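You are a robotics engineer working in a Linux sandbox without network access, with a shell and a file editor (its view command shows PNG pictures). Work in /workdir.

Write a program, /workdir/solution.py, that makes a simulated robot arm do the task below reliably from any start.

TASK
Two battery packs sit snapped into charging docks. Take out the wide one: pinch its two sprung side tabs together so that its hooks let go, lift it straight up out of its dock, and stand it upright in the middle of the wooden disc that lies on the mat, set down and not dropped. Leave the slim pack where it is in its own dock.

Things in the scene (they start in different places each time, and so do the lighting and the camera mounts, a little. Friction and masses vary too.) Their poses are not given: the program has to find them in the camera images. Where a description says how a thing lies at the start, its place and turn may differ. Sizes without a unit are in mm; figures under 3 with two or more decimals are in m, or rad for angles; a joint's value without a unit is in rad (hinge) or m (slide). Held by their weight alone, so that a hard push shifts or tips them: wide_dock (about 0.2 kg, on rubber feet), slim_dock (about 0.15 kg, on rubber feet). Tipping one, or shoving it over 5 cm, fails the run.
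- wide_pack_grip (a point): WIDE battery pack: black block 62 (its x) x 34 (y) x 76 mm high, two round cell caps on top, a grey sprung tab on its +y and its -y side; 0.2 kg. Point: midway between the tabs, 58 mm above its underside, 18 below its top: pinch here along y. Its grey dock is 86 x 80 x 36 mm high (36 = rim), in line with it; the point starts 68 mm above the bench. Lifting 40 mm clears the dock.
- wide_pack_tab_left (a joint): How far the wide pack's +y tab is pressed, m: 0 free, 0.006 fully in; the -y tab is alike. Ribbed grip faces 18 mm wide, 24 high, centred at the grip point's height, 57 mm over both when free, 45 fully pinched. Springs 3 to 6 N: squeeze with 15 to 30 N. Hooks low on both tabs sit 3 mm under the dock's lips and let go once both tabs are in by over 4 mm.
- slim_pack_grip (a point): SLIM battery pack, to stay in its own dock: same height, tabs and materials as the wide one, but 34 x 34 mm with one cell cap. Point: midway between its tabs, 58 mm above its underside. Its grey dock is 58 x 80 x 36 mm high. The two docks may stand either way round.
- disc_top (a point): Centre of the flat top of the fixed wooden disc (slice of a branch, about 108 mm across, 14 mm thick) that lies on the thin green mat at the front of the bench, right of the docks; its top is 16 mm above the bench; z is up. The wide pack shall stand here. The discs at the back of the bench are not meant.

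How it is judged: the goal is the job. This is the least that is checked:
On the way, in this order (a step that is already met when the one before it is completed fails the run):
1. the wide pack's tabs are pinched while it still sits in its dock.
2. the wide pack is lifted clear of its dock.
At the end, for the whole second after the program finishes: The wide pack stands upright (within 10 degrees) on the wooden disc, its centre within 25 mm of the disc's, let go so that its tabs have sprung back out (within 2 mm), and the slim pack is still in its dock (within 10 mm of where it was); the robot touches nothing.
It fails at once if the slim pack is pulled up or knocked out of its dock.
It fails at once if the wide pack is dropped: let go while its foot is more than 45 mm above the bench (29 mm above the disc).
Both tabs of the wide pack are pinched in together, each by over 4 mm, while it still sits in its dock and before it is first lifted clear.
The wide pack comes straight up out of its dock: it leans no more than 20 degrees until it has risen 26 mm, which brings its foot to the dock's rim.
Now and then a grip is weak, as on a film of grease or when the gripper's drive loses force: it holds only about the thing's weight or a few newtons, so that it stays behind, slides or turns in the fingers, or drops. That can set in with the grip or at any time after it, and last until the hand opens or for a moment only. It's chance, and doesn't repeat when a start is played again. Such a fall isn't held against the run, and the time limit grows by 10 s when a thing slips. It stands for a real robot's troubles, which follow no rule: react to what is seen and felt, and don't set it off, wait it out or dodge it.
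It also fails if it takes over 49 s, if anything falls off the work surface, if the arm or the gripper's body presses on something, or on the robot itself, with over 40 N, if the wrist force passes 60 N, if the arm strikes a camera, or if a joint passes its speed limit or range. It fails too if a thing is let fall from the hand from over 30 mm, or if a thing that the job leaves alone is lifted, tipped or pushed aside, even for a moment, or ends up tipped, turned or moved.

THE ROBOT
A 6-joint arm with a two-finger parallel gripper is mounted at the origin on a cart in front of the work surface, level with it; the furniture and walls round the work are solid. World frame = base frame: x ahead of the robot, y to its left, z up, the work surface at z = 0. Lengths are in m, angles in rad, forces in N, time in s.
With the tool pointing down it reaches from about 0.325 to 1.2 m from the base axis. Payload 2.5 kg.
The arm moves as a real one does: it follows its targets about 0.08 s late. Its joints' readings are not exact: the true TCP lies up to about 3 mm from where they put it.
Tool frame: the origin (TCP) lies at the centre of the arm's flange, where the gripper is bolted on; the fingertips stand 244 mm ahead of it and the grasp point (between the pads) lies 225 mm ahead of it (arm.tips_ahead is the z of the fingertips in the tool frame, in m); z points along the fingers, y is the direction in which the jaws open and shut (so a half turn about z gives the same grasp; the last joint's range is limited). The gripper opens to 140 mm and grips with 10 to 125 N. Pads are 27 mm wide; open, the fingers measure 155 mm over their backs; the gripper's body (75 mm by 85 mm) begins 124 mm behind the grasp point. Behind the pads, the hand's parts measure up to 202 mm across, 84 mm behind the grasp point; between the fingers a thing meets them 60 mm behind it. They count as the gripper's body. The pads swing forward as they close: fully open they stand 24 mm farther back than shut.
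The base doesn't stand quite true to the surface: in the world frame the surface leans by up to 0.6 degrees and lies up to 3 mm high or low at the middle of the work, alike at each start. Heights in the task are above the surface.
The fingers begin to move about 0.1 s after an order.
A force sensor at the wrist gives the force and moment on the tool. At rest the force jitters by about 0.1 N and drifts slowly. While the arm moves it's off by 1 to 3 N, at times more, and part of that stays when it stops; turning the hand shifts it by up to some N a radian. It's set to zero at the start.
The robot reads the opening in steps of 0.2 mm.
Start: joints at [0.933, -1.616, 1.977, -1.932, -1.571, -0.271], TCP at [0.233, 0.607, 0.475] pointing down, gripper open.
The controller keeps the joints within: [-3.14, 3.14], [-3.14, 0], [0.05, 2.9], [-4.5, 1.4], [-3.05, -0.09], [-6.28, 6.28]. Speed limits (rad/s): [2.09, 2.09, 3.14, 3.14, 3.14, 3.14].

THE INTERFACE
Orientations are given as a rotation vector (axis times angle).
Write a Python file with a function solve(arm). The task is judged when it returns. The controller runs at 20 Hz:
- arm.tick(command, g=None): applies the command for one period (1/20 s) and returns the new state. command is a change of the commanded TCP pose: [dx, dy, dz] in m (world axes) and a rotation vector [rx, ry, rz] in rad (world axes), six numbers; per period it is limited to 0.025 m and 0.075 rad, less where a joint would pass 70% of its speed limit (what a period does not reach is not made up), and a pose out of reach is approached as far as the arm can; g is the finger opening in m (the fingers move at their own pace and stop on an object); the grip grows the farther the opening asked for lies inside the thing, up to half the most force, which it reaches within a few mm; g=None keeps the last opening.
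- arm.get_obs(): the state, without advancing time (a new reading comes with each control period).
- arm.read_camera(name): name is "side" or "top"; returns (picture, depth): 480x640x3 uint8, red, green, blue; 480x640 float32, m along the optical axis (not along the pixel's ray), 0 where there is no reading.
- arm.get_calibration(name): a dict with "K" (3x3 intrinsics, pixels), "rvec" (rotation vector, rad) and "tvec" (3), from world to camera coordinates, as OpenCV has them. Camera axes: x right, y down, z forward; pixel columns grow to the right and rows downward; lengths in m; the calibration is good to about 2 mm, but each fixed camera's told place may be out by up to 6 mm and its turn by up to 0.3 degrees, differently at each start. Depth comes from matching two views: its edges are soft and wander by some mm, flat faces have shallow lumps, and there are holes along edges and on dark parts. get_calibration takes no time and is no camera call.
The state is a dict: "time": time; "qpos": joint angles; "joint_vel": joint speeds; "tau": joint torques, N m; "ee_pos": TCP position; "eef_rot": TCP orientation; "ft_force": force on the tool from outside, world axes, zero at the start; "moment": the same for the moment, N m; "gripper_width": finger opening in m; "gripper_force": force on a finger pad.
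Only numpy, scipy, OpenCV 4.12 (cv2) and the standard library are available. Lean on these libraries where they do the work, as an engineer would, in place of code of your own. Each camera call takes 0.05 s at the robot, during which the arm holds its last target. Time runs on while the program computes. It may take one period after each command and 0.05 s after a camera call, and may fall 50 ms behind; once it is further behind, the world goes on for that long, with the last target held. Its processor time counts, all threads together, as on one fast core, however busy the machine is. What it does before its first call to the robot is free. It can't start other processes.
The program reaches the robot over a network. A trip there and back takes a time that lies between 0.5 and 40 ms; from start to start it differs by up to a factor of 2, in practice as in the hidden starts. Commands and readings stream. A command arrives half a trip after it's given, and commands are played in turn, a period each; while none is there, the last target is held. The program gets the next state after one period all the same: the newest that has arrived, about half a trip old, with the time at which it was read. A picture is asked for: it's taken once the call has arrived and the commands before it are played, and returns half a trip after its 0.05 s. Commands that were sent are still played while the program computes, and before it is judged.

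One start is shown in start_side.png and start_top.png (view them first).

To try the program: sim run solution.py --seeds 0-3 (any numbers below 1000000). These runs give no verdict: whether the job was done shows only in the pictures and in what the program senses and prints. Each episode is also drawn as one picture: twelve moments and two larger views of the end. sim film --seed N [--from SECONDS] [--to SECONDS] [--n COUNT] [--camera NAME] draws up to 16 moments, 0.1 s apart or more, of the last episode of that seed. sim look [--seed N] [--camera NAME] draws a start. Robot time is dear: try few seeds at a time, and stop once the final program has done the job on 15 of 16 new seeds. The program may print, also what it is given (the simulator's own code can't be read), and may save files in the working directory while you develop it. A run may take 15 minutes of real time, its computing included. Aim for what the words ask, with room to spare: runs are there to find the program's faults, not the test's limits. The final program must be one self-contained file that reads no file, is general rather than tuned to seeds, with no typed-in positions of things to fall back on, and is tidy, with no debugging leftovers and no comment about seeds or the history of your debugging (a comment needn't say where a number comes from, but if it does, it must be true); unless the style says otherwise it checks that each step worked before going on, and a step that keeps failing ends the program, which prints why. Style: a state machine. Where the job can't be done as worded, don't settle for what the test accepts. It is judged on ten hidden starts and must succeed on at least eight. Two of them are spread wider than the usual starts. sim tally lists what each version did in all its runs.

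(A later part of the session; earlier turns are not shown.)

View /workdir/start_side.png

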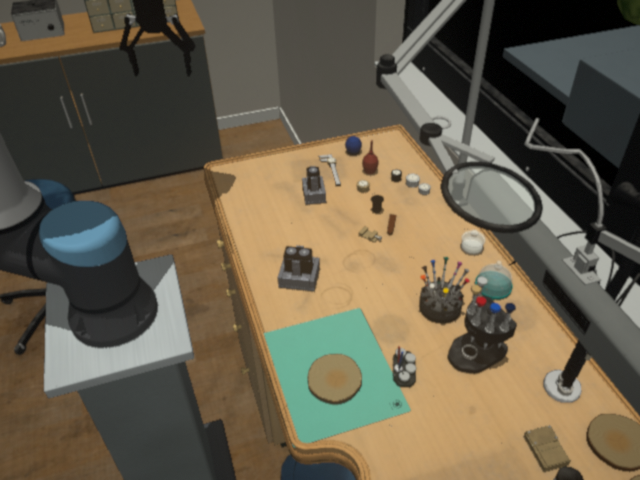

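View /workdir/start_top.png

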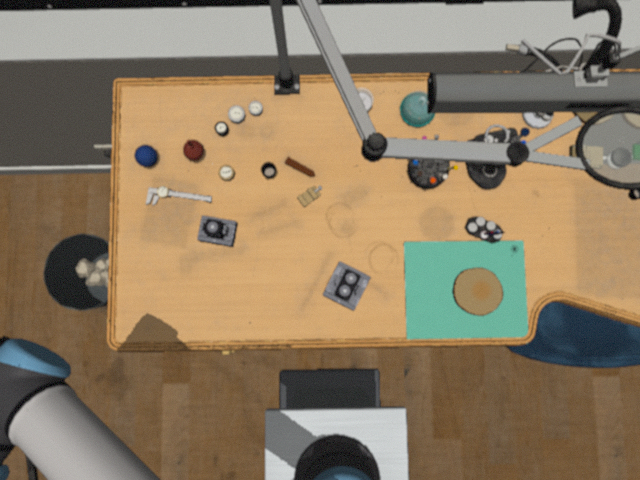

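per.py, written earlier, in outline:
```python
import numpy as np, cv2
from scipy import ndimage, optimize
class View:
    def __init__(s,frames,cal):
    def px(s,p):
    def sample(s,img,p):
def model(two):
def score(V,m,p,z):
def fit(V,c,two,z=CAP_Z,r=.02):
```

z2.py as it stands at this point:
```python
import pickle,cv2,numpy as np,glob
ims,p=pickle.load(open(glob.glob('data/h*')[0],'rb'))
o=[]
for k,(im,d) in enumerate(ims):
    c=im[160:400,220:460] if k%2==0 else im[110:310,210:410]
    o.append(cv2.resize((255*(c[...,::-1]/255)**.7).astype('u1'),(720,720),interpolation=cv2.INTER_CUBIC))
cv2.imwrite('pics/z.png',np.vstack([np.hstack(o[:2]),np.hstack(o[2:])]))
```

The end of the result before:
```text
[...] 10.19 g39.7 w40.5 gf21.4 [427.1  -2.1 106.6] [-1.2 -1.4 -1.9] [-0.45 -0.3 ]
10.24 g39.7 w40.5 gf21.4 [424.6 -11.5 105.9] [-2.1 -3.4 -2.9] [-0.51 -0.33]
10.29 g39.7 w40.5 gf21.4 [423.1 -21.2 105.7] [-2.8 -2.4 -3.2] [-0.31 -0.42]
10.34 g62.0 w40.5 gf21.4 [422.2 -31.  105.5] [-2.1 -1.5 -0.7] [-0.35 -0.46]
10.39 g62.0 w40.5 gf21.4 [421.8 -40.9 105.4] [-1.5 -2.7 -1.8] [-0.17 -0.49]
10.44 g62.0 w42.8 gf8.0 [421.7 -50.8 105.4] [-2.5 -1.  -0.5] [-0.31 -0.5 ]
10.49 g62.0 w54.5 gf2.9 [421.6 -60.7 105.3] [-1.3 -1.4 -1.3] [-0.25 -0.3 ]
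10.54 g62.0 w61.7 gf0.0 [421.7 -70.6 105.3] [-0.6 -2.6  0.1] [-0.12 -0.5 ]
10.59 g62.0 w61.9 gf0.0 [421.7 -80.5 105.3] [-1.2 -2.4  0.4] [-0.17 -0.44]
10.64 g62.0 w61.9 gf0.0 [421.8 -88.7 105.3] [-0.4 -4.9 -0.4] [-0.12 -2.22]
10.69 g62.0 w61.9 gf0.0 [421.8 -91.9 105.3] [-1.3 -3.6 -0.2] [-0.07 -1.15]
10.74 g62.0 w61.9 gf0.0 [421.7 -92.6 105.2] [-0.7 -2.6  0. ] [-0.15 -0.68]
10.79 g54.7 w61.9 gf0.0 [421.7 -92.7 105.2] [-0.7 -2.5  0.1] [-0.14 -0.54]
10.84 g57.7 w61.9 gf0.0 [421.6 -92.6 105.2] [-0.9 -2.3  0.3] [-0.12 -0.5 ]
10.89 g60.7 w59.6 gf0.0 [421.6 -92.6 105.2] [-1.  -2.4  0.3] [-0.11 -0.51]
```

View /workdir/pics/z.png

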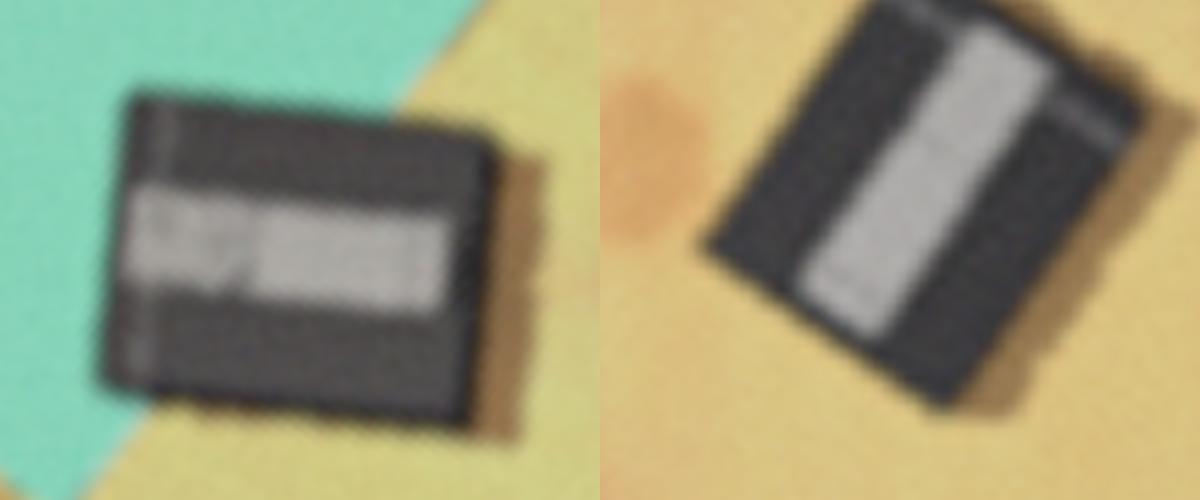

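```bash
cd /workdir; cat > t2.py <<'E'
from per import *;import pickle
np.set_printoptions(precision=3,suppress=True)
for i in range(6):
    d=pickle.load(open(f'data/d{i}.pkl','rb'))
    T=View(d['top'],d['top_cal']);S=View(d['side'],d['side_cal'])
    sc,p=max((fit(T,c,1) for c in blobs(T)),key=lambda a:a[0])
    x,y=np.meshgrid(np.arange(-20,21,2)/1e3,np.arange(-7,8,2)/1e3);c,s=np.cos(p[2]),np.sin(p[2])
    print(np.nanmedian(T.sample(T.h.astype('f4'),np.stack([p[0]+c*x-s*y,p[1]+s*x+c*y,x*0+.086],-1))))
    for V in(T,S):
      P=V.P[V.ok];m=(P[:,2]>.3)&(P[:,0]>.5)&(P[:,0]<.66)&(P[:,1]>-.1)&(P[:,1]<.1)
      print('  ',np.percentile(P[m],[2,50,98],axis=0).T.ravel())
E
python3 t2.py; time sim look --seed 100 --camera top
```

```text
0.085204214
   [ 0.591  0.611  0.658 -0.098 -0.05  -0.02   0.402  0.522  0.545]
   [ 0.597  0.615  0.659 -0.097 -0.07   0.017  0.447  0.509  0.53 ]
0.08600584
   [ 0.599  0.616  0.658 -0.098 -0.056 -0.031  0.463  0.526  0.543]
   [ 0.595  0.617  0.659 -0.097 -0.06  -0.011  0.479  0.517  0.54 ]
0.08704295
   [ 0.598  0.616  0.658 -0.098 -0.058 -0.032  0.428  0.522  0.542]
   [ 0.595  0.616  0.659 -0.096 -0.057  0.044  0.428  0.508  0.528]
0.08359025
   [ 0.596  0.615  0.658 -0.098 -0.059 -0.033  0.455  0.524  0.54 ]
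   [ 0.598  0.615  0.658 -0.098 -0.067 -0.011  0.45   0.51   0.529]
0.08602372
   [ 0.597  0.613  0.658 -0.098 -0.056 -0.03   0.449  0.519  0.54 ]
   [ 0.593  0.613  0.658 -0.096 -0.061  0.006  0.454  0.514  0.538]
0.08458957
   [ 0.589  0.61   0.657 -0.098 -0.055 -0.029  0.452  0.517  0.535]
   [ 0.589  0.614  0.658 -0.097 -0.065 -0.004  0.461  0.515  0.537]
picture: /workdir/pics/look_1.png

real	0m2.845s
user	0m0.020s
sys	0m0.012s
```

```bash
cd /workdir; mkdir -p looks; for s in $(seq 100 139); do f=$(sim look --seed $s --camera top | awk '{print $2}'); cp $f looks/$s.png; done; python3 - <<'E'
import cv2,numpy as np
ims=[cv2.imread(f'looks/{s}.png') for s in range(100,140)];print(ims[0].shape)
ims=[cv2.putText(cv2.resize(i[120:360,110:560],None,fx=.8,fy=.8),str(100+k),(5,185),0,.5,(0,0,255)) for k,i in enumerate(ims)]
cv2.imwrite('pics/z.png',np.vstack([np.hstack(ims[k:k+5]) for k in range(0,40,5)]))
E
```

View /workdir/pics/z.png

```text
(480, 640, 3)
```

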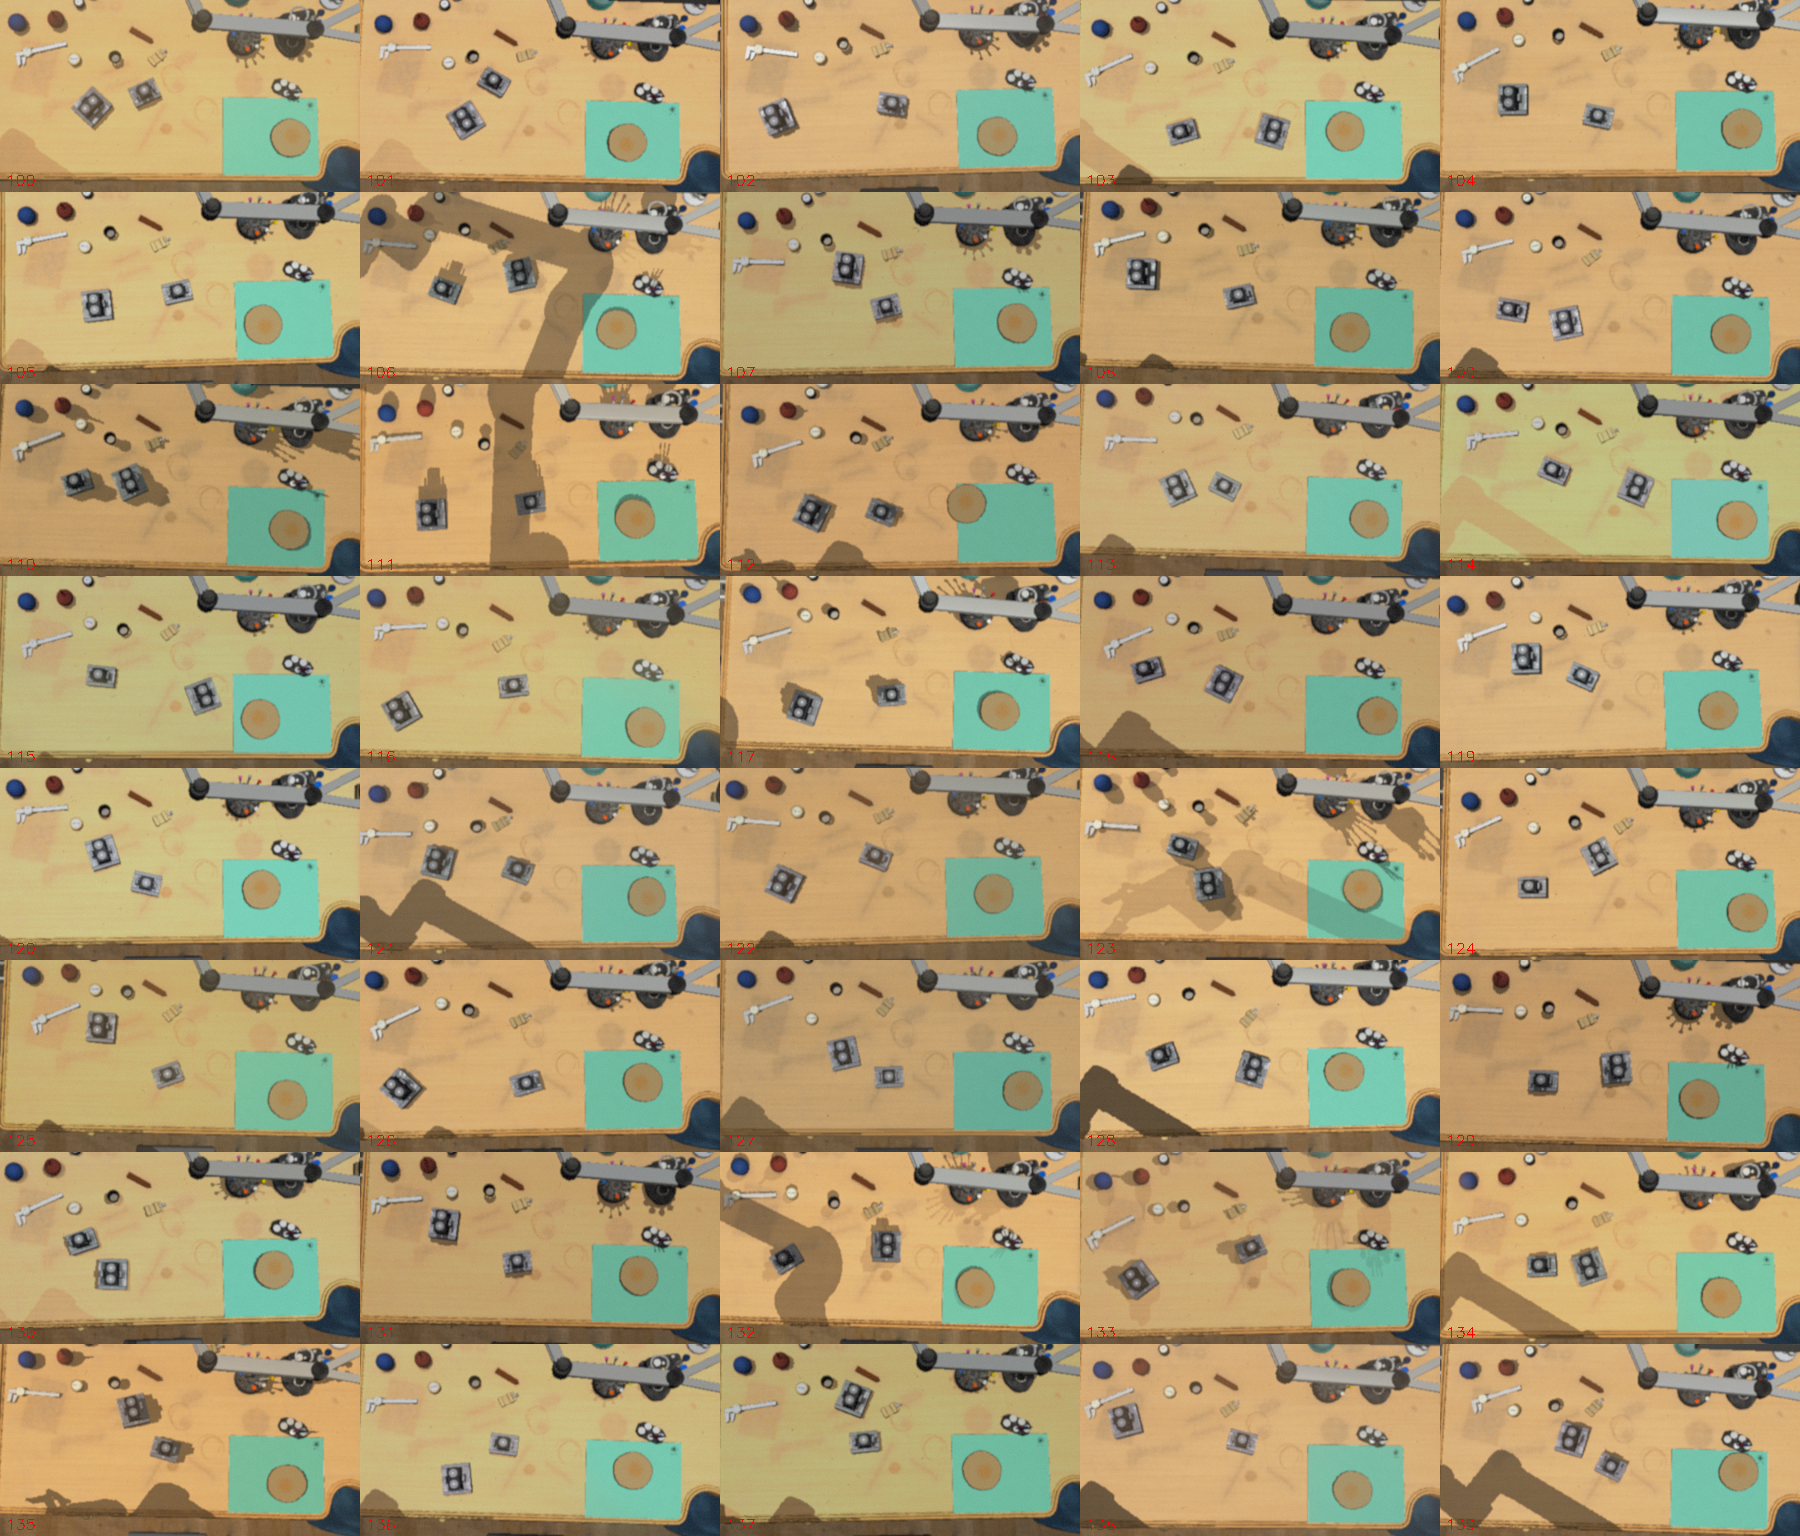

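```bash
cd /workdir; cat > solution.py <<'E'
"""Take the wide battery pack out of its dock and stand it on the wooden disc.

A state machine:

    LOOK > APPROACH > CENTRE > PINCH > LIFT > CARRY > LOWER > RELEASE > PARK > LOOK

The job ends when LOOK sees the pack standing in the middle of the disc.  After a slip the
round begins again from wherever the pack is; one that has toppled is stood up on the way.
A step that keeps failing ends the program.  Lengths are in m, angles in rad, forces in N.
"""
from collections import Counter, namedtuple

import cv2
import numpy as np
from scipy import ndimage, optimize, sparse, special
from scipy.sparse.csgraph import dijkstra
from scipy.spatial.transform import Rotation

# The things
PACK_LENGTH, PACK_THICKNESS, PACK_HEIGHT = 0.062, 0.034, 0.076
GRIP_HEIGHT = 0.058         # grip point above the pack's foot
TABS_FREE, TABS_PINCHED = 0.057, 0.045
TAB_WIDTH, TAB_LENGTH = 0.018, 0.064
CAP_PITCH, CAP_RADIUS = 0.030, 0.0115
DOCK_FLOOR, DOCK_RIM = 0.010, 0.036
DISC_TOP, DISC_RADIUS = 0.016, 0.054

# The robot
DT = 0.05
GRASP_AHEAD = 0.225
PADS_BACK = 0.004           # at the pack's width the pads stand this far back from shut
SENSOR_LEVER = 0.325        # from the point that the moment refers to, to the pads
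WRIST_CAP_BEHIND = 0.160    # rim of the round blue wrist cap, behind the flange
WRIST_CAP_RADIUS = 0.045
WRIST_BEHIND = 0.34         # wrist centre, behind the grasp point
MIN_REACH = 0.345

# The job
FINGER_GAP = 0.015          # on each side of the pack as the hand comes down
SQUEEZE = 22.0
TRAVEL_Z = 0.16             # grasp point height at which the empty hand clears the packs
CLEARANCE = 0.034           # under the carried pack, which may have slid down in the fingers
CARRY_SPEED = 0.14
PLACE_TOLERANCE = 0.015
MAX_FAILURES = 4
WORK_X, WORK_Y = (0.25, 0.85), (-0.65, 0.60)
UP = np.array([0.0, 0.0, 1.0])

# heading: of the long side if the pack is upright, from foot to top if it is lying.
# base: height of what it rests on.
Pack = namedtuple("Pack", "xy heading base upright")
# hang: grasp point above the foot once the pack is upright.  free, held: pack's width
# between the pads before and after squeezing.  The turns are the hand's orientations.
Grasp = namedtuple("Grasp", "z hang free held pick_turn carry_turn place_turn")


class StepFailed(Exception):
    """A step did not work; carries the reason and the state that deals with it."""

    def __init__(self, reason, recovery):
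        super().__init__(reason)
        self.recovery = recovery


def direction(heading):
    return np.array([np.cos(heading), np.sin(heading), 0.0])


def bearing(point):
    return np.arctan2(point[1], point[0])


# ---------------------------------------------------------------- seeing

def flat_grid(xs, ys, z, origin=(0.0, 0.0), yaw=0.0):
    """World points of a level grid, indexed [x, y], turned by yaw about its origin."""
    x, y = np.meshgrid(xs, ys, indexing="ij")
    c, s = np.cos(yaw), np.sin(yaw)
    return np.dstack([origin[0] + c * x - s * y, origin[1] + s * x + c * y, np.full(x.shape, z)])


class View:
    """A few averaged frames of the top camera, with each pixel's place in the world."""

    def __init__(self, arm, frames=3):
        pictures, depths = zip(*(arm.read_camera("top") for _ in range(frames)))
        calibration = arm.get_calibration("top")
        self.K, self.t = calibration["K"], calibration["tvec"]
        self.R = cv2.Rodrigues(calibration["rvec"])[0]
        self.rgb = np.mean(pictures, axis=0, dtype=np.float32)
        self.grey = self.rgb.mean(axis=2)
        readings = np.count_nonzero(depths, axis=0)
        depth = np.sum(depths, axis=0) / np.maximum(readings, 1)
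        v, u = np.indices(depth.shape)
        rays = np.dstack([u, v, np.ones_like(u)]) @ (np.linalg.inv(self.K).T @ self.R)
        self.points = rays * depth[..., None] - self.R.T @ self.t
        x, y, z = np.moveaxis(self.points, -1, 0)
        self.in_work = ((readings > 0) & (x > WORK_X[0]) & (x < WORK_X[1])
                        & (y > WORK_Y[0]) & (y < WORK_Y[1]))
        a, b, c = self._fit_bench(self.points[self.in_work & (np.abs(z) < 0.03)][::10])
        self.slope = np.array([a, b])
        self.height = np.where(readings > 0, z - (a * x + b * y + c), 0).astype(np.float32)

    @staticmethod
    def _fit_bench(points):
        design = np.column_stack([points[:, :2], np.ones(len(points))])
        keep = np.ones(len(points), bool)
        for tolerance in (0.010, 0.006, 0.004, 0.004):
            plane = np.linalg.lstsq(design[keep], points[keep, 2], rcond=None)[0]
            keep = np.abs(design @ plane - points[:, 2]) < tolerance
        return plane

    def sample(self, image, grid):
        """The image's values at a grid of world points."""
        projected = (grid @ self.R.T + self.t) @ self.K.T
        uv = (projected[..., :2] / projected[..., 2:]).astype(np.float32)
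        return cv2.remap(image, uv[..., 0], uv[..., 1], cv2.INTER_CUBIC)

    def tint(self, channel, against):
        """How much one colour outweighs another, whatever the brightness."""
        return (self.rgb[..., channel] - self.rgb[..., against]) / (3 * self.grey + 30)

    def height_along(self, xy, heading, z):
        """Median height of a short strip through a place."""
        strip = flat_grid(np.linspace(-0.02, 0.02, 21), np.linspace(-0.006, 0.006, 7), z, xy, heading)
        heights = self.sample(cv2.medianBlur(self.height, 3), strip)
        return float(np.median(heights))

    def blob_centres(self, mask):
        labels, _ = ndimage.label(self.in_work & mask)
        large = np.flatnonzero(np.bincount(labels.ravel()) >= 120)
        return [self.points[labels == k].mean(axis=0)[:2] for k in large if k]


class Pattern:
    """A level, bright-on-black marking that looks the same after a half turn."""

    STEP = 0.0015

    def __init__(self, half_cells, inside):
        """inside(x, y) is how far a place lies within the bright part."""
        self.half_cells = half_cells
        xs, ys = self._axes(0)
        self.template = special.expit(inside(xs[:, None], ys) / 0.0012).astype(np.float32)

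    def _axes(self, margin):
        return [np.arange(-n - margin, n + margin + 1) * self.STEP for n in self.half_cells]

    def _match(self, view, z, pose, margin):
        grid = flat_grid(*self._axes(margin), z, pose[:2], pose[2])
        scores = cv2.matchTemplate(view.sample(view.grey, grid), self.template, cv2.TM_CCOEFF_NORMED)
        best = np.unravel_index(scores.argmax(), scores.shape)
        return scores[best], (*grid[tuple(np.add(best, self.half_cells))][:2], pose[2])

    def find(self, view, z, places):
        """Score, centre and heading of the best fit at height z near any of the places."""
        if not places:
            return 0.0, None, None
        _, coarse = max(self._match(view, z, (*xy, heading), 14)
                        for xy in places for heading in np.arange(0, np.pi, np.pi / 18))
        scale = np.array([0.001, 0.001, 0.05])
        fine = optimize.minimize(
            lambda d: -self._match(view, z, coarse + d * scale, 0)[0], np.zeros(3), method="Nelder-Mead",
            options={"initial_simplex": np.vstack([np.zeros(3), np.eye(3)]), "xatol": 0.03})
        pose = coarse + fine.x * scale
        return -fine.fun, pose[:2], pose[2]


TWO_CAPS = Pattern((19, 10), lambda x, y: CAP_RADIUS - np.hypot(np.abs(x) - CAP_PITCH / 2, y))
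TAB = Pattern((23, 17), lambda x, y: np.minimum(TAB_LENGTH / 2 - np.abs(x), TAB_WIDTH / 2 - np.abs(y)))


def find_upright_pack(view):
    """The wide pack, known by its two cell caps; None if it is not seen standing."""
    top = DOCK_FLOOR + PACK_HEIGHT
    score, xy, heading = TWO_CAPS.find(view, top, view.blob_centres((view.height > 0.05) & (view.height < 0.13)))
    print("DBG caps", score)
    if score < 0.80:
        return None
    top = view.height_along(xy, heading, top)
    _, xy, heading = TWO_CAPS.find(view, top, [xy])
    return Pack(xy, heading, top - PACK_HEIGHT, upright=True)


def find_lying_pack(view, first_view):
    """The wide pack lying with a tab up where there was nothing at first, else None."""
    new = (view.height - first_view.height > 0.025) & (view.height < 0.09)
    score, xy, heading = TAB.find(view, TABS_FREE, view.blob_centres(new))
    print("DBG tab", score)
    if score < 0.70:
        return None
    # A lighter band crosses the black side, beside the tab, just below the pack's top.
    flanks = np.concatenate([np.linspace(-0.026, -0.014, 7), np.linspace(0.014, 0.026, 7)])
    side = (TABS_FREE + PACK_THICKNESS) / 2
    bands = [view.sample(view.grey, flat_grid(np.linspace(0.025, 0.031, 5), flanks, side, xy, end)).mean()
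             for end in (heading, heading + np.pi)]
    print("DBG bands", bands)
    heading += np.pi * np.argmax(bands)
    return Pack(xy, heading, view.height_along(xy, heading, TABS_FREE) - TABS_FREE, upright=False)


def find_disc(view):
    """Centre of the raised, not green circle on the green mat, else None."""
    step = 0.002
    grid = flat_grid(np.arange(*WORK_X, step), np.arange(*WORK_Y, step), DISC_TOP)
    tint = view.tint(1, 0)
    bench_tint = np.median(tint[view.in_work & (np.abs(view.height) < 0.005)])
    green = (view.sample(tint, grid) > bench_tint + 0.08).astype(np.float32)
    raised = np.clip(view.sample(view.height, grid) / DISC_TOP, 0, 1)
    radius = np.hypot(*np.mgrid[-32:33, -32:33]) * step
    inside = radius < DISC_RADIUS
    ring = ~inside & (radius < DISC_RADIUS + 0.008)
    inside, ring = inside / inside.sum(), ring / ring.sum()
    on_mat = cv2.filter2D(green, -1, ring - 2 * inside)
    stands_out = cv2.filter2D(raised, -1, inside - ring)
    best = np.unravel_index((on_mat + stands_out).argmax(), on_mat.shape)
    print("DBG disc", on_mat[best], stands_out[best])
    return grid[best][:2] if on_mat[best] > 0.15 and stands_out[best] > 0.25 else None


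def camera_offset(view, flange):
    """What to add to places seen from above to get the robot's own, from the round blue
    cap on the wrist of the downward hand; None if the cap is not seen whole."""
    step = 0.001
    span = np.arange(-80, 81) * step
    grid = flat_grid(span, span, flange[2] + WRIST_CAP_BEHIND, flange[:2])
    tint = view.sample(view.tint(2, 0), grid)
    labels, _ = ndimage.label(tint > (np.median(tint[60:101, 60:101]) + np.percentile(tint[[0, -1]], 75)) / 2)
    cap = ndimage.binary_fill_holes(labels == labels[80, 80])
    radius = np.sqrt(cap.sum() / np.pi) * step
    offset = flange[:2] - grid[cap].mean(axis=0)[:2]
    print("DBG cap", radius, offset)
    if abs(radius - WRIST_CAP_RADIUS) > 0.003 or np.linalg.norm(offset) > 0.018:
        return None
    return offset


# ---------------------------------------------------------------- planning

class Terrain:
    """What stands on and hangs over the bench, leaving out the wide pack."""

    CELL = 0.01

    def __init__(self, view, dock):
        self.xy = flat_grid(np.arange(*WORK_X, self.CELL), np.arange(*WORK_Y, self.CELL), 0.0)[..., :2]
        points = view.points[view.in_work]
        points[:, 2] = cv2.medianBlur(view.height, 3)[view.in_work]
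        own = np.linalg.norm(points[:, :2] - dock, axis=1) < 0.06
        points[own, 2] = DOCK_RIM
        self.obstacles = points[points[:, 2] > 0.02]

        is_low = points[:, 2] < 0.15
        low, overhead = np.full(self.xy.shape[:2], -1.0), np.zeros(self.xy.shape[:2], bool)
        np.maximum.at(low, self._cell(points[is_low, :2]), points[is_low, 2])
        overhead[self._cell(points[~is_low, :2])] = True
        self.ground = ndimage.grey_dilation(low, footprint=np.hypot(*np.mgrid[-5:6, -5:6]) < 5.3)
        self.foot = np.maximum(self.ground, DISC_TOP) + CLEARANCE

        to_edge = self._distance_to(ndimage.binary_opening(low < -0.03, np.ones((3, 3))))
        barred = ((to_edge < 0.06) | (self._distance_to(ndimage.binary_opening(overhead)) < 0.09)
                  | (np.linalg.norm(self.xy, axis=-1) < MIN_REACH))
        self.cost = (1 + 60 * ndimage.maximum_filter(self.foot - self.foot.min(), 3)
                     + 15 * np.maximum(0.13 - to_edge, 0) + 50 * barred)

    def _distance_to(self, mask):
        return ndimage.distance_transform_edt(~mask) * self.CELL

    def _cell(self, xy):
        index = np.round((xy - self.xy[0, 0]) / self.CELL).astype(int)
        return tuple(np.clip(index, 0, np.array(self.xy.shape[:2]) - 1).T)

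    def is_bare(self, xy):
        """Whether there is free bench here to stand the pack on."""
        return abs(self.ground[self._cell(xy)]) < 0.010

    def route(self, start, goal):
        """Path (x, y, height of the foot) that keeps the pack low and off the bench's edge."""
        cost = self.cost.ravel()
        index = np.arange(cost.size).reshape(self.cost.shape)
        links = [(index[:-1], index[1:], 1), (index[:, :-1], index[:, 1:], 1),
                 (index[:-1, :-1], index[1:, 1:], 2 ** 0.5), (index[:-1, 1:], index[1:, :-1], 2 ** 0.5)]
        graph = sum(sparse.csr_matrix(((length * (cost[a] + cost[b])).ravel(), (a.ravel(), b.ravel())),
                                      shape=(cost.size, cost.size)) for a, b, length in links)
        _, onward = dijkstra(graph, directed=False, indices=index[self._cell(goal)], return_predecessors=True)
        nodes = [index[self._cell(start)]]
        while onward[nodes[-1]] >= 0:
            nodes.append(onward[nodes[-1]])
        path = np.vstack([[start] * 9, self.xy.reshape(-1, 2)[nodes], [goal] * 9])
        path = ndimage.gaussian_filter1d(path, 2.5, axis=0, mode="nearest", truncate=3)
        foot = ndimage.maximum_filter1d(self.foot[self._cell(path)], 5)
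        return np.column_stack([path, ndimage.gaussian_filter1d(foot, 2, mode="nearest")])

    def room_for_hand(self, point, turn):
        """Least gap between the hand's body or wrist and anything seen, in this pose and
        higher up; negative if the wrist would be too near the robot's base."""
        gaps = [np.linalg.norm((point - turn.apply(WRIST_BEHIND * UP))[:2]) - MIN_REACH]
        for raised in (0.0, 0.08):
            local = turn.inv().apply(self.obstacles - point - raised * UP)
            for behind, half_size in ((0.09, (0.02, 0.085, 0.04)), (0.26, (0.055, 0.055, 0.14))):
                outside = np.maximum(np.abs(local + behind * UP) - half_size, 0)
                gaps.append(np.partition(np.linalg.norm(outside, axis=1), 5)[5])
        return min(gaps)


def pointing_down(yaw):
    return Rotation.from_euler("xz", [np.pi, yaw])


def leaning(heading, angle):
    """Rotation that leans an upright thing's top towards a heading."""
    return Rotation.from_rotvec(angle * direction(heading + np.pi / 2))


def nearest_grasp_yaw(heading, turn):
    """Of a heading and its opposite, the one nearer to the hand's present yaw."""
    return heading if turn.apply([1, 0, 0]) @ direction(heading) >= 0 else heading + np.pi


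def plan_tab_grasp(pack, turn):
    """From above, on the tabs of the upright pack."""
    down = pointing_down(nearest_grasp_yaw(pack.heading, turn))
    return Grasp(pack.base + GRIP_HEIGHT - PADS_BACK, GRIP_HEIGHT, TABS_FREE, TABS_PINCHED, down, down, down)


def plan_righting_grasp(pack, turn, terrain, disc):
    """Across the lying pack, with the hand leaning towards the pack's top; leaning it the
    other way over the disc, a quarter turn in all, stands the pack up."""
    z, hang = pack.base + TABS_FREE / 2 + 0.002, PACK_HEIGHT / 2
    yaw = nearest_grasp_yaw(pack.heading, turn)
    options = []
    for lean in np.radians([45, 35, 25, 15]):
        pick = leaning(pack.heading, lean) * pointing_down(yaw)
        pick_room = terrain.room_for_hand(np.array([*pack.xy, z]), pick)
        for side in bearing(disc) + np.radians([-80, -65, -50, 80, 100]):
            level = pointing_down(yaw + side + np.pi - pack.heading)
            place = leaning(side, np.pi / 2 - lean) * level
            place_room = terrain.room_for_hand(np.array([*disc, DISC_TOP + hang]), place)
            merit = min(pick_room, place_room, 0.03) - 0.001 * (level * pointing_down(yaw).inv()).magnitude()
            options.append((merit + 0.01 * lean, min(pick_room, place_room), pick, level, place))
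    _, room, *turns = max(options, key=lambda option: option[0])
    print("DBG room", room, [t.apply(-UP).round(2) for t in turns])
    return Grasp(z, hang, PACK_LENGTH, PACK_LENGTH, *turns) if room > 0.005 else None


# ---------------------------------------------------------------- moving

class Hand:
    """Commands the grasp point, keeping track of the targets that were sent."""

    def __init__(self, arm):
        self.arm = arm
        self.state = arm.get_obs()
        self.point, self.turn = self.measured_pose()
        self.opening = self.width

    @property
    def width(self):
        return self.state["gripper_width"]

    @property
    def grip(self):
        return self.state["gripper_force"]

    @property
    def load(self):
        """Force on the fingers: along the jaws' line and upward.  The former comes from the
        moment, which is far quieter than the force."""
        return np.array([-self.state["moment"] @ self.turn.apply([1, 0, 0]) / SENSOR_LEVER,
                         self.state["ft_force"][2]])

    def measured_pose(self):
        turn = Rotation.from_rotvec(self.state["eef_rot"])
        return self.state["ee_pos"] + turn.apply(GRASP_AHEAD * UP), turn

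    def step(self, point=None, turn=None):
        """One control period towards a nearby target."""
        point = self.point if point is None else np.array(point)
        turn = self.turn if turn is None else turn
        shift = point - self.point - GRASP_AHEAD * (turn.apply(UP) - self.turn.apply(UP))
        command = np.concatenate([shift, (turn * self.turn.inv()).as_rotvec()])
        self.state = self.arm.tick(command, self.opening)
        self.point, self.turn = point, turn

    def rest(self, periods):
        """Hold still; returns the mean load."""
        loads = []
        for _ in range(periods):
            self.step()
            loads.append(self.load)
        return np.mean(loads, axis=0)

    def follow(self, path, speed, turn=None, watch=None):
        """Run along a path with smooth ramps, calling watch() after each period."""
        path = np.vstack([self.point, path])
        along = np.concatenate([[0], np.cumsum(np.linalg.norm(np.diff(path, axis=0), axis=1) + 1e-9)])
        start = self.turn
        spin = np.zeros(3) if turn is None else (turn * start.inv()).as_rotvec()
        periods = int(np.ceil(max(along[-1] / speed, np.linalg.norm(spin) / 0.9) / DT))
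        pace = np.convolve(np.ones(periods), np.hanning(10 if periods > 6 else 5)[1:-1])
        for share in np.cumsum(pace) / pace.sum():
            self.step([np.interp(share * along[-1], along, axis) for axis in path.T],
                      Rotation.from_rotvec(share * spin) * start)
            if watch:
                watch()

    def move(self, point, speed, turn=None, watch=None):
        self.follow([point], speed, turn, watch)

    def arrived(self):
        """Let the free arm settle.  If it fell short, go on from where it is."""
        self.rest(4)
        point, turn = self.measured_pose()
        if np.linalg.norm(point - self.point) < 0.003 and (turn * self.turn.inv()).magnitude() < 0.02:
            return True
        self.point, self.turn = point, turn
        return False


# ---------------------------------------------------------------- the job

class Job:
    """Each state is a method that returns the next one, or None when the job is done."""

    def __init__(self, arm):
        self.arm = arm
        self.hand = Hand(arm)
        self.home = self.hand.point
        self.first_view = self.terrain = self.disc = None
        self.offset = None              # robot's coordinates minus the top camera's
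        self.pack = self.grasp = self.route = None
        self.unloaded = None            # load reading just before the fingers touch
        self.held_at = None             # hand position at which the pack was gripped
        self.floor_z = None             # hand height at which the pack should next stand

    def run(self):
        state, failures = self.look, Counter()
        while state:
            name = state.__name__.upper()
            print(f"DBG {self.hand.state['time']:.2f} {name}", self.hand.point.round(4))
            try:
                state = state()
            except StepFailed as failure:
                failures[name] += 1
                print(f"{self.hand.state['time']:.1f} s, {name}: {failure}")
                if failures[name] >= MAX_FAILURES:
                    print(f"Giving up: {name} failed {MAX_FAILURES} times.")
                    return
                state = failure.recovery
        print("Done: the wide pack stands on the disc.")

    def to_robot(self, xy):
        return xy if self.offset is None else xy + self.offset

    def hand_pose_for(self, xy, foot):
        """Where the hand must be to hold the pack's foot at a height above a place."""
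        shift = xy - self.pack.xy
        rise = shift @ self.first_view.slope + foot - self.pack.base
        if not self.pack.upright:
            rise += self.grasp.hang - TABS_FREE / 2
        return self.held_at + [*shift, rise]

    def check_holding(self):
        if self.hand.grip < 1.0:
            raise StepFailed("the pack has left the fingers", self.release)

    def grip_is_slack(self):
        return self.hand.grip < 0.7 * SQUEEZE or self.hand.width > self.grasp.held

    def look(self):
        """Find the wide pack, and see whether the job is done."""
        view = View(self.arm)
        pack = find_upright_pack(view)
        print("DBG seen", pack, self.disc)
        if self.first_view is None:
            self.disc = find_disc(view)
            if pack is None or self.disc is None:
                raise StepFailed(f"the {'disc' if pack else 'wide pack'} is not seen", self.look)
            self.first_view, self.terrain = view, Terrain(view, pack.xy)
            self.pack = pack._replace(base=DOCK_FLOOR)
            self.grasp = plan_tab_grasp(self.pack, self.hand.turn)
            return self.approach

        self.pack = pack or find_lying_pack(view, self.first_view)
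        if self.pack is None:
            raise StepFailed("the wide pack is not seen standing or lying on a tab", self.go_home)
        if not self.pack.upright:
            self.grasp = plan_righting_grasp(self.pack, self.hand.turn, self.terrain, self.disc)
            if self.grasp is None:
                raise StepFailed("there is no room to stand the toppled pack up", self.look)
            raise StepFailed("the wide pack has toppled", self.approach)
        if np.linalg.norm(self.pack.xy - self.disc) > PLACE_TOLERANCE:
            self.grasp = plan_tab_grasp(self.pack, self.hand.turn)
            raise StepFailed("the wide pack is not in the middle of the disc", self.approach)
        return None

    def approach(self):
        """Hover over the pack; the first time, find the camera's offset from the wrist."""
        hand = self.hand
        hand.opening = self.grasp.free + 2 * FINGER_GAP
        hand.move([*self.to_robot(self.pack.xy), TRAVEL_Z], 0.35, self.grasp.pick_turn)
        if not hand.arrived():
            raise StepFailed("the hand did not arrive over the pack", self.approach)
        if self.offset is None and self.pack.upright:
            self.offset = camera_offset(View(self.arm, frames=1), hand.state["ee_pos"])
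        return self.centre

    def centre(self):
        """Straddle the pack, close until one finger feels it, and centre on it."""
        hand, grasp = self.hand, self.grasp
        bench = self.first_view.slope @ (self.pack.xy - [np.mean(WORK_X), np.mean(WORK_Y)])
        target = np.array([*self.to_robot(self.pack.xy), bench + grasp.z])
        unloaded = hand.rest(2)

        def watch():
            if hand.load[1] - unloaded[1] > 8:
                hand.step(hand.measured_pose()[0] + 0.002 * UP)
                raise StepFailed("the fingers met something on the way down", self.release)

        hand.move(target + 0.045 * UP, 0.2, watch=watch)
        hand.move(target, 0.06, watch=watch)
        hand.rest(4)
        self.unloaded = hand.rest(3)
        push = 0.0
        while abs(push) < 0.35 and hand.grip < 2.0:
            if hand.opening < grasp.free - 0.012:
                raise StepFailed("the fingers did not find the pack", self.release)
            hand.opening -= 0.001
            hand.step()
            push = hand.load[0] - self.unloaded[0]
        print("DBG touch", hand.width, push, hand.grip)
        hand.opening = hand.width
        gap = max(hand.width - grasp.free, 0.0)
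        hand.move(hand.point + hand.turn.apply([0, np.sign(push) * gap / 2, 0]), 0.03)
        return self.pinch

    def pinch(self):
        """Squeeze, with the arm yielding so that the pack is pushed neither aside nor down."""
        hand, grasp = self.hand, self.grasp
        settled = 0
        for _ in range(60):
            if hand.width > grasp.held + 0.002:
                closing = 0.001
            else:
                closing = np.clip(0.00004 * (SQUEEZE - hand.grip), -0.0006, 0.0006)
            hand.opening = max(hand.opening - closing, grasp.held - 0.009)
            aside, upward = hand.load - self.unloaded
            hand.step(hand.point + hand.turn.apply([0, np.clip(0.00004 * aside, -0.0003, 0.0003), 0])
                      + UP * np.clip(0.000015 * (upward - 2.0), -0.0001, 0.0004))
            firm = hand.width < grasp.held and abs(hand.grip - SQUEEZE) < 3
            settled = settled + 1 if firm else 0
            if settled >= 3:
                self.held_at = hand.point
                return self.lift
        raise StepFailed(f"no firm pinch ({hand.width * 1000:.0f} mm, {hand.grip:.0f} N)", self.release)

    def lift(self):
        """Straight up, slowly at first while the hooks pass the dock's lips."""
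        hand = self.hand
        self.route = self.terrain.route(self.pack.xy, self.disc)
        self.floor_z = self.held_at[2]

        def watch():
            self.check_holding()
            if self.grip_is_slack():
                raise StepFailed("the grip went slack", self.lower)

        foot = max(self.route[0, 2], self.pack.base + CLEARANCE) + (0.0 if self.pack.upright else 0.01)
        hand.move(self.held_at + 0.006 * UP, 0.02, watch=watch)
        hand.move(self.hand_pose_for(self.pack.xy, foot), 0.1, watch=watch)
        if not self.pack.upright:
            level = leaning(self.pack.heading, -np.arccos(-hand.turn.apply(UP)[2])) * hand.turn
            hand.move(hand.point, 0.1, level, self.check_holding)
        return self.carry

    def carry(self):
        """To the disc.  If the grip goes slack over bare bench, put the pack down there."""
        hand = self.hand

        def watch():
            self.check_holding()
            below = self.pack.xy + (hand.point - self.held_at)[:2]
            if self.pack.upright and self.grip_is_slack() and self.terrain.is_bare(below):
                self.floor_z = self.hand_pose_for(below, 0.0)[2]
                raise StepFailed("the grip went slack", self.lower)

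        path = [self.hand_pose_for(waypoint[:2], waypoint[2]) for waypoint in self.route]
        hand.follow(path, CARRY_SPEED, self.grasp.carry_turn, watch)
        return self.align

    def align(self):
        """Have the pack upright over the middle of the disc."""
        self.hand.move(self.hand_pose_for(self.disc, self.route[-1, 2]), 0.1, self.grasp.place_turn,
                       self.check_holding)
        if not self.hand.arrived():
            raise StepFailed("the hand did not arrive over the disc", self.align)
        self.floor_z = self.hand_pose_for(self.disc, DISC_TOP)[2]
        return self.lower

    def lower(self):
        """Go down until the pack is felt to stand.  A slack grip lets it slide instead, so
        the descent also ends a little below where it must be standing."""
        hand = self.hand
        hanging = hand.rest(3)[1]
        while hand.point[2] > self.floor_z - 0.010:
            speed = 0.016 if hand.point[2] > self.floor_z + 0.005 else 0.007
            hand.step(hand.point - speed * DT * UP)
            self.check_holding()
            if hand.load[1] - hanging > 6:
                hand.step([*hand.point[:2], hand.measured_pose()[0][2]])
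                print("DBG contact", hand.point[2] - self.floor_z)
                hand.rest(2)
                break
        return self.release

    def release(self):
        """Open gently, then rise clear of the pack."""
        hand = self.hand
        hand.opening = max(hand.opening, hand.width)
        wide = max(self.grasp.free + 1.5 * FINGER_GAP, hand.opening)
        for _ in range(30):
            hand.opening = min(hand.opening + 0.003, wide)
            hand.step()
            if hand.width > wide - 0.003:
                hand.move([*hand.point[:2], max(TRAVEL_Z, hand.point[2])], 0.2)
                return self.park
        raise StepFailed("the fingers did not open", self.release)

    def park(self):
        """Swing aside, out of the top camera's view of the pack."""
        hand = self.hand
        aside = bearing(hand.point) + 1.0
        if aside > bearing(self.home):
            return self.go_home
        down = pointing_down(bearing(hand.turn.apply([0, 1, 0])) + np.pi / 2)
        hand.move(0.5 * direction(aside) + (TRAVEL_Z + 0.02) * UP, 0.35, down)
        hand.rest(2)
        return self.look

    def go_home(self):
        """Back to the start position, from where the whole bench can be seen."""
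        self.hand.move(self.home, 0.35)
        self.hand.rest(2)
        return self.look


def solve(arm):
    Job(arm).run()
E
cat > flt.sh <<'E'
grep -v "APPROACH \[\|LOOK \[\|CENTRE \[\|PINCH \[\|PARK \[\|ALIGN \[\|CARRY \[\|LOWER \[\|printed"
E
(cat solution.py wrap.py inj.py; echo YDROP=-0.02) > dev.py; sim run dev.py --seeds 5,9,112,139 | sh flt.sh
```

```text
seed 5: stopped at 49.00 s: out of time (49.0 s, 0.78 s of it while the program computed)
  peaks (forces smoothed over 0.04 s; joint_speed as a share of its limit): {'wrist_N': 10.84, 'joint_speed': 0.7}
    DBG caps 0.9798106551170349
    DBG seen Pack(xy=array([0.53924592, 0.13370699]), heading=np.float64(2.70328953108315), base=0.010381442844867708, upright=True) None
    DBG disc 0.777927 0.4925897
    DBG cap 0.04462450725740055 [0.00217327 0.00087676]
    DBG touch 0.05936 -1.1022060658525499 0.4829039052128792
    DBG 7.67 LIFT [0.5409 0.1334 0.0669]
    10.9 s, CARRY: the grip went slack
    11.1 s, LOWER: the pack has left the fingers
    DBG 11.12 RELEASE [ 0.4743 -0.0477  0.1049]
    DBG caps 0.7291339635848999
    DBG seen None [ 0.42  -0.342]
    DBG tab 0.9761625528335571
    DBG bands [np.float32(73.31211), np.float32(82.34712)]
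    DBG room 0.04312027468196533 [array([-0.37, -0.61,  0.71]), array([-0., -0.,  1.]), array([ 0.01, -0.71,  0.71])]
    13.7 s, LOOK: the wide pack has toppled
    16.5 s, APPROACH: the hand did not arrive over the pack
    DBG touch 0.062328 -0.4386246734987501 0.2702126372605562
    24.1 s, PINCH: no firm pinch (61 mm, 42 N)
    DBG 24.05 RELEASE [ 0.4194 -0.1224  0.0268]
    DBG caps 0.7351434826850891
    DBG seen None [ 0.42  -0.342]
    DBG tab 0.9789148569107056
    DBG bands [np.float32(75.18723), np.float32(82.178375)]
    DBG room 0.04312027468196533 [array([-0.37, -0.6 ,  0.71]), array([-0., -0.,  1.]), array([ 0.01, -0.71,  0.71])]
    27.4 s, LOOK: the wide pack has toppled
    DBG touch 0.061692000000000004 -0.07541391308853773 15.986706018447876
    36.8 s, PINCH: no firm pinch (61 mm, 43 N)
    DBG 36.83 RELEASE [ 0.4195 -0.122   0.0268]
    DBG caps 0.7344632148742676
    DBG seen None [ 0.42  -0.342]
    DBG tab 0.977734386920929
    DBG bands [np.float32(75.07185), np.float32(85.21992)]
    DBG room 0.04312027468196533 [array([-0.37, -0.6 ,  0.71]), array([-0., -0.,  1.]), array([ 0.01, -0.71,  0.71])]
    40.1 s, LOOK: the wide pack has toppled
    DBG touch 0.064236 0.7172526646282877 0.3717312030494213
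seed 9: ran (16.34 s, 0.85 s of it while the program computed)
  peaks (forces smoothed over 0.04 s; joint_speed as a share of its limit): {'wrist_N': 11.66, 'joint_speed': 0.41}
    DBG caps 0.9858378767967224
    DBG seen Pack(xy=array([0.56209982, 0.08131315]), heading=np.float64(0.6009336993675561), base=0.00985997670888901, upright=True) None
    DBG disc 0.86026293 0.5217965
    DBG cap 0.044887655090719486 [-0.00505656 -0.00252638]
    DBG touch 0.059148 -1.048146110137439 0.4685454536229372
    DBG 7.73 LIFT [0.5562 0.0801 0.0663]
    10.8 s, CARRY: the grip went slack
    11.0 s, LOWER: the pack has left the fingers
    DBG 10.98 RELEASE [ 0.4402 -0.0501  0.1055]
    DBG caps 0.7355821132659912
    DBG seen None [ 0.412 -0.272]
    DBG tab 0.9722928404808044
    DBG bands [np.float32(60.652622), np.float32(74.9696)]
    DBG room 0.0 [array([ 0.4 , -0.58,  0.71]), array([ 0., -0.,  1.]), array([0.28, 0.65, 0.71])]
    13.5 s, LOOK: there is no room to stand the toppled pack up
    DBG caps 0.7270125150680542
    DBG seen None [ 0.412 -0.272]
    DBG tab 0.9725430011749268
    DBG bands [np.float32(60.624134), np.float32(75.17705)]
    DBG room 0.0 [array([ 0.4 , -0.58,  0.71]), array([ 0., -0.,  1.]), array([0.28, 0.65, 0.71])]
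    13.5 s, LOOK: there is no room to stand the toppled pack up
    DBG caps 0.73590487241745
    DBG seen None [ 0.412 -0.272]
    DBG tab 0.9725279808044434
    DBG bands [np.float32(60.811752), np.float32(74.716)]
    DBG room 0.0 [array([ 0.4 , -0.58,  0.71]), array([ 0., -0.,  1.]), array([0.28, 0.65, 0.71])]
    13.5 s, LOOK: there is no room to stand the toppled pack up
    DBG caps 0.7346444129943848
    DBG seen None [ 0.412 -0.272]
    DBG tab 0.9720475077629089
    DBG bands [np.float32(60.65774), np.float32(75.13861)]
    DBG room 0.0 [array([ 0.4 , -0.58,  0.71]), array([ 0., -0.,  1.]), array([0.28, 0.65, 0.71])]
    13.5 s, LOOK: there is no room to stand the toppled pack up
    Giving up: LOOK failed 4 times.
    logs/55145.pkl
seed 112: ran (37.97 s, 0.92 s of it while the program computed)
  peaks (forces smoothed over 0.04 s; joint_speed as a share of its limit): {'wrist_N': 58.17, 'joint_speed': 0.65}
    DBG caps 0.972333550453186
    DBG seen Pack(xy=array([0.44805409, 0.25504607]), heading=np.float64(2.687662042770504), base=0.010636602878570559, upright=True) None
    DBG disc 0.52479225 0.5423899
    DBG cap 0.045772433525668156 [ 0.00151656 -0.00379429]
    DBG touch 0.065084 -0.6775483906458084 0.32491112127900124
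    DBG 7.70 LIFT [0.4477 0.2474 0.068 ]
    12.1 s, CARRY: the grip went slack
    12.3 s, LOWER: the pack has left the fingers
    DBG 12.30 RELEASE [ 0.4943 -0.0546  0.1077]
    DBG caps 0.7364450693130493
    DBG seen None [ 0.47  -0.186]
    DBG tab 0.8427491188049316
    DBG bands [np.float32(42.56335), np.float32(57.14386)]
    DBG room 0.035159662199128916 [array([-0.19, -0.17,  0.97]), array([ 0., -0.,  1.]), array([0.51, 0.82, 0.26])]
    14.9 s, LOOK: the wide pack has toppled
    19.3 s, CENTRE: the fingers met something on the way down
    DBG 19.33 RELEASE [ 0.4224 -0.0982  0.0309]
    DBG caps 0.7350919246673584
    DBG seen None [ 0.47  -0.186]
    DBG tab 0.84141606092453
    DBG bands [np.float32(43.336693), np.float32(58.98863)]
    DBG room 0.035159662199128916 [array([-0.19, -0.17,  0.97]), array([ 0., -0.,  1.]), array([0.51, 0.82, 0.26])]
    22.1 s, LOOK: the wide pack has toppled
    26.4 s, CENTRE: the fingers met something on the way down
    DBG 26.40 RELEASE [ 0.4225 -0.0983  0.0304]
    DBG caps 0.7403494119644165
    DBG seen None [ 0.47  -0.186]
    DBG tab 0.8414508104324341
    DBG bands [np.float32(43.487488), np.float32(59.592293)]
    DBG room 0.035159662199128916 [array([-0.19, -0.17,  0.97]), array([ 0., -0.,  1.]), array([0.51, 0.82, 0.26])]
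    29.2 s, LOOK: the wide pack has toppled
    33.5 s, CENTRE: the fingers met something on the way down
    DBG 33.46 RELEASE [ 0.4227 -0.0984  0.0302]
    DBG caps 0.7417051792144775
    DBG seen None [ 0.47  -0.186]
    DBG tab 0.8412174582481384
    DBG bands [np.float32(43.362175), np.float32(58.951904)]
    DBG room 0.035159662199128916 [array([-0.19, -0.17,  0.97]), array([ 0., -0.,  1.]), array([0.51, 0.82, 0.26])]
    36.3 s, LOOK: the wide pack has toppled
    Giving up: LOOK failed 4 times.
    logs/36485.pkl
seed 139: stopped at 49.00 s: out of time (49.0 s, 0.67 s of it while the program computed)
  peaks (forces smoothed over 0.04 s; joint_speed as a share of its limit): {'wrist_N': 11.08, 'joint_speed': 0.7}
    DBG caps 0.987627387046814
    DBG seen Pack(xy=array([0.54356837, 0.11675727]), heading=np.float64(2.8846260550030967), base=0.01177720481157303, upright=True) None
    DBG disc 0.85397315 0.4954978
    DBG cap 0.04459239687424461 [-0.00068881  0.00327165]
    DBG touch 0.05512 -0.10867148363636478 2.841268926858902
    DBG 7.64 LIFT [0.5429 0.1199 0.0663]
    11.6 s, CARRY: the grip went slack
    11.8 s, LOWER: the pack has left the fingers
    DBG 11.84 RELEASE [ 0.377  -0.0578  0.1051]
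    DBG caps 0.7419547438621521
    DBG seen None [ 0.466 -0.36 ]
    DBG tab 0.9753770232200623
    DBG bands [np.float32(52.959335), np.float32(68.897675)]
    DBG room 0.07302867840806579 [array([-0.11, -0.7 ,  0.71]), array([-0.,  0.,  1.]), array([-0.33, -0.63,  0.71])]
    14.3 s, LOOK: the wide pack has toppled
    DBG touch 0.064024 0.5230628656624012 0.23764975368976593
    24.1 s, PINCH: no firm pinch (61 mm, 27 N)
    DBG 24.11 RELEASE [ 0.3624 -0.1354  0.026 ]
    DBG caps 0.7343682050704956
    DBG seen None [ 0.466 -0.36 ]
    DBG tab 0.9813047051429749
    DBG bands [np.float32(53.860867), np.float32(66.41237)]
    DBG room 0.07302867840806579 [array([-0.11, -0.7 ,  0.71]), array([-0.,  0.,  1.]), array([-0.33, -0.63,  0.71])]
    27.3 s, LOOK: the wide pack has toppled
    DBG touch 0.065084 0.6123342306191146 0.25732981972396374
    36.5 s, PINCH: no firm pinch (61 mm, 42 N)
    DBG 36.52 RELEASE [ 0.3627 -0.1349  0.0258]
    DBG caps 0.7453276515007019
    DBG seen None [ 0.466 -0.36 ]
    DBG tab 0.978380024433136
    DBG bands [np.float32(54.49778), np.float32(69.689735)]
    DBG room 0.07302867840806579 [array([-0.11, -0.7 ,  0.71]), array([-0.,  0.,  1.]), array([-0.33, -0.63,  0.71])]
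    39.7 s, LOOK: the wide pack has toppled
    DBG touch 0.065084 0.7853259711208098 0.30002365820109844
    48.9 s, PINCH: no firm pinch (61 mm, 41 N)
    DBG 48.94 RELEASE [ 0.3633 -0.1344  0.0266]
seed 5 drawn, picture: /workdir/pics/film_24_5.png
seed 9 drawn, picture: /workdir/pics/film_24_9.png
seed 112 drawn, picture: /workdir/pics/film_24_112.png
seed 139 drawn, picture: /workdir/pics/film_24_139.png
4 run
```

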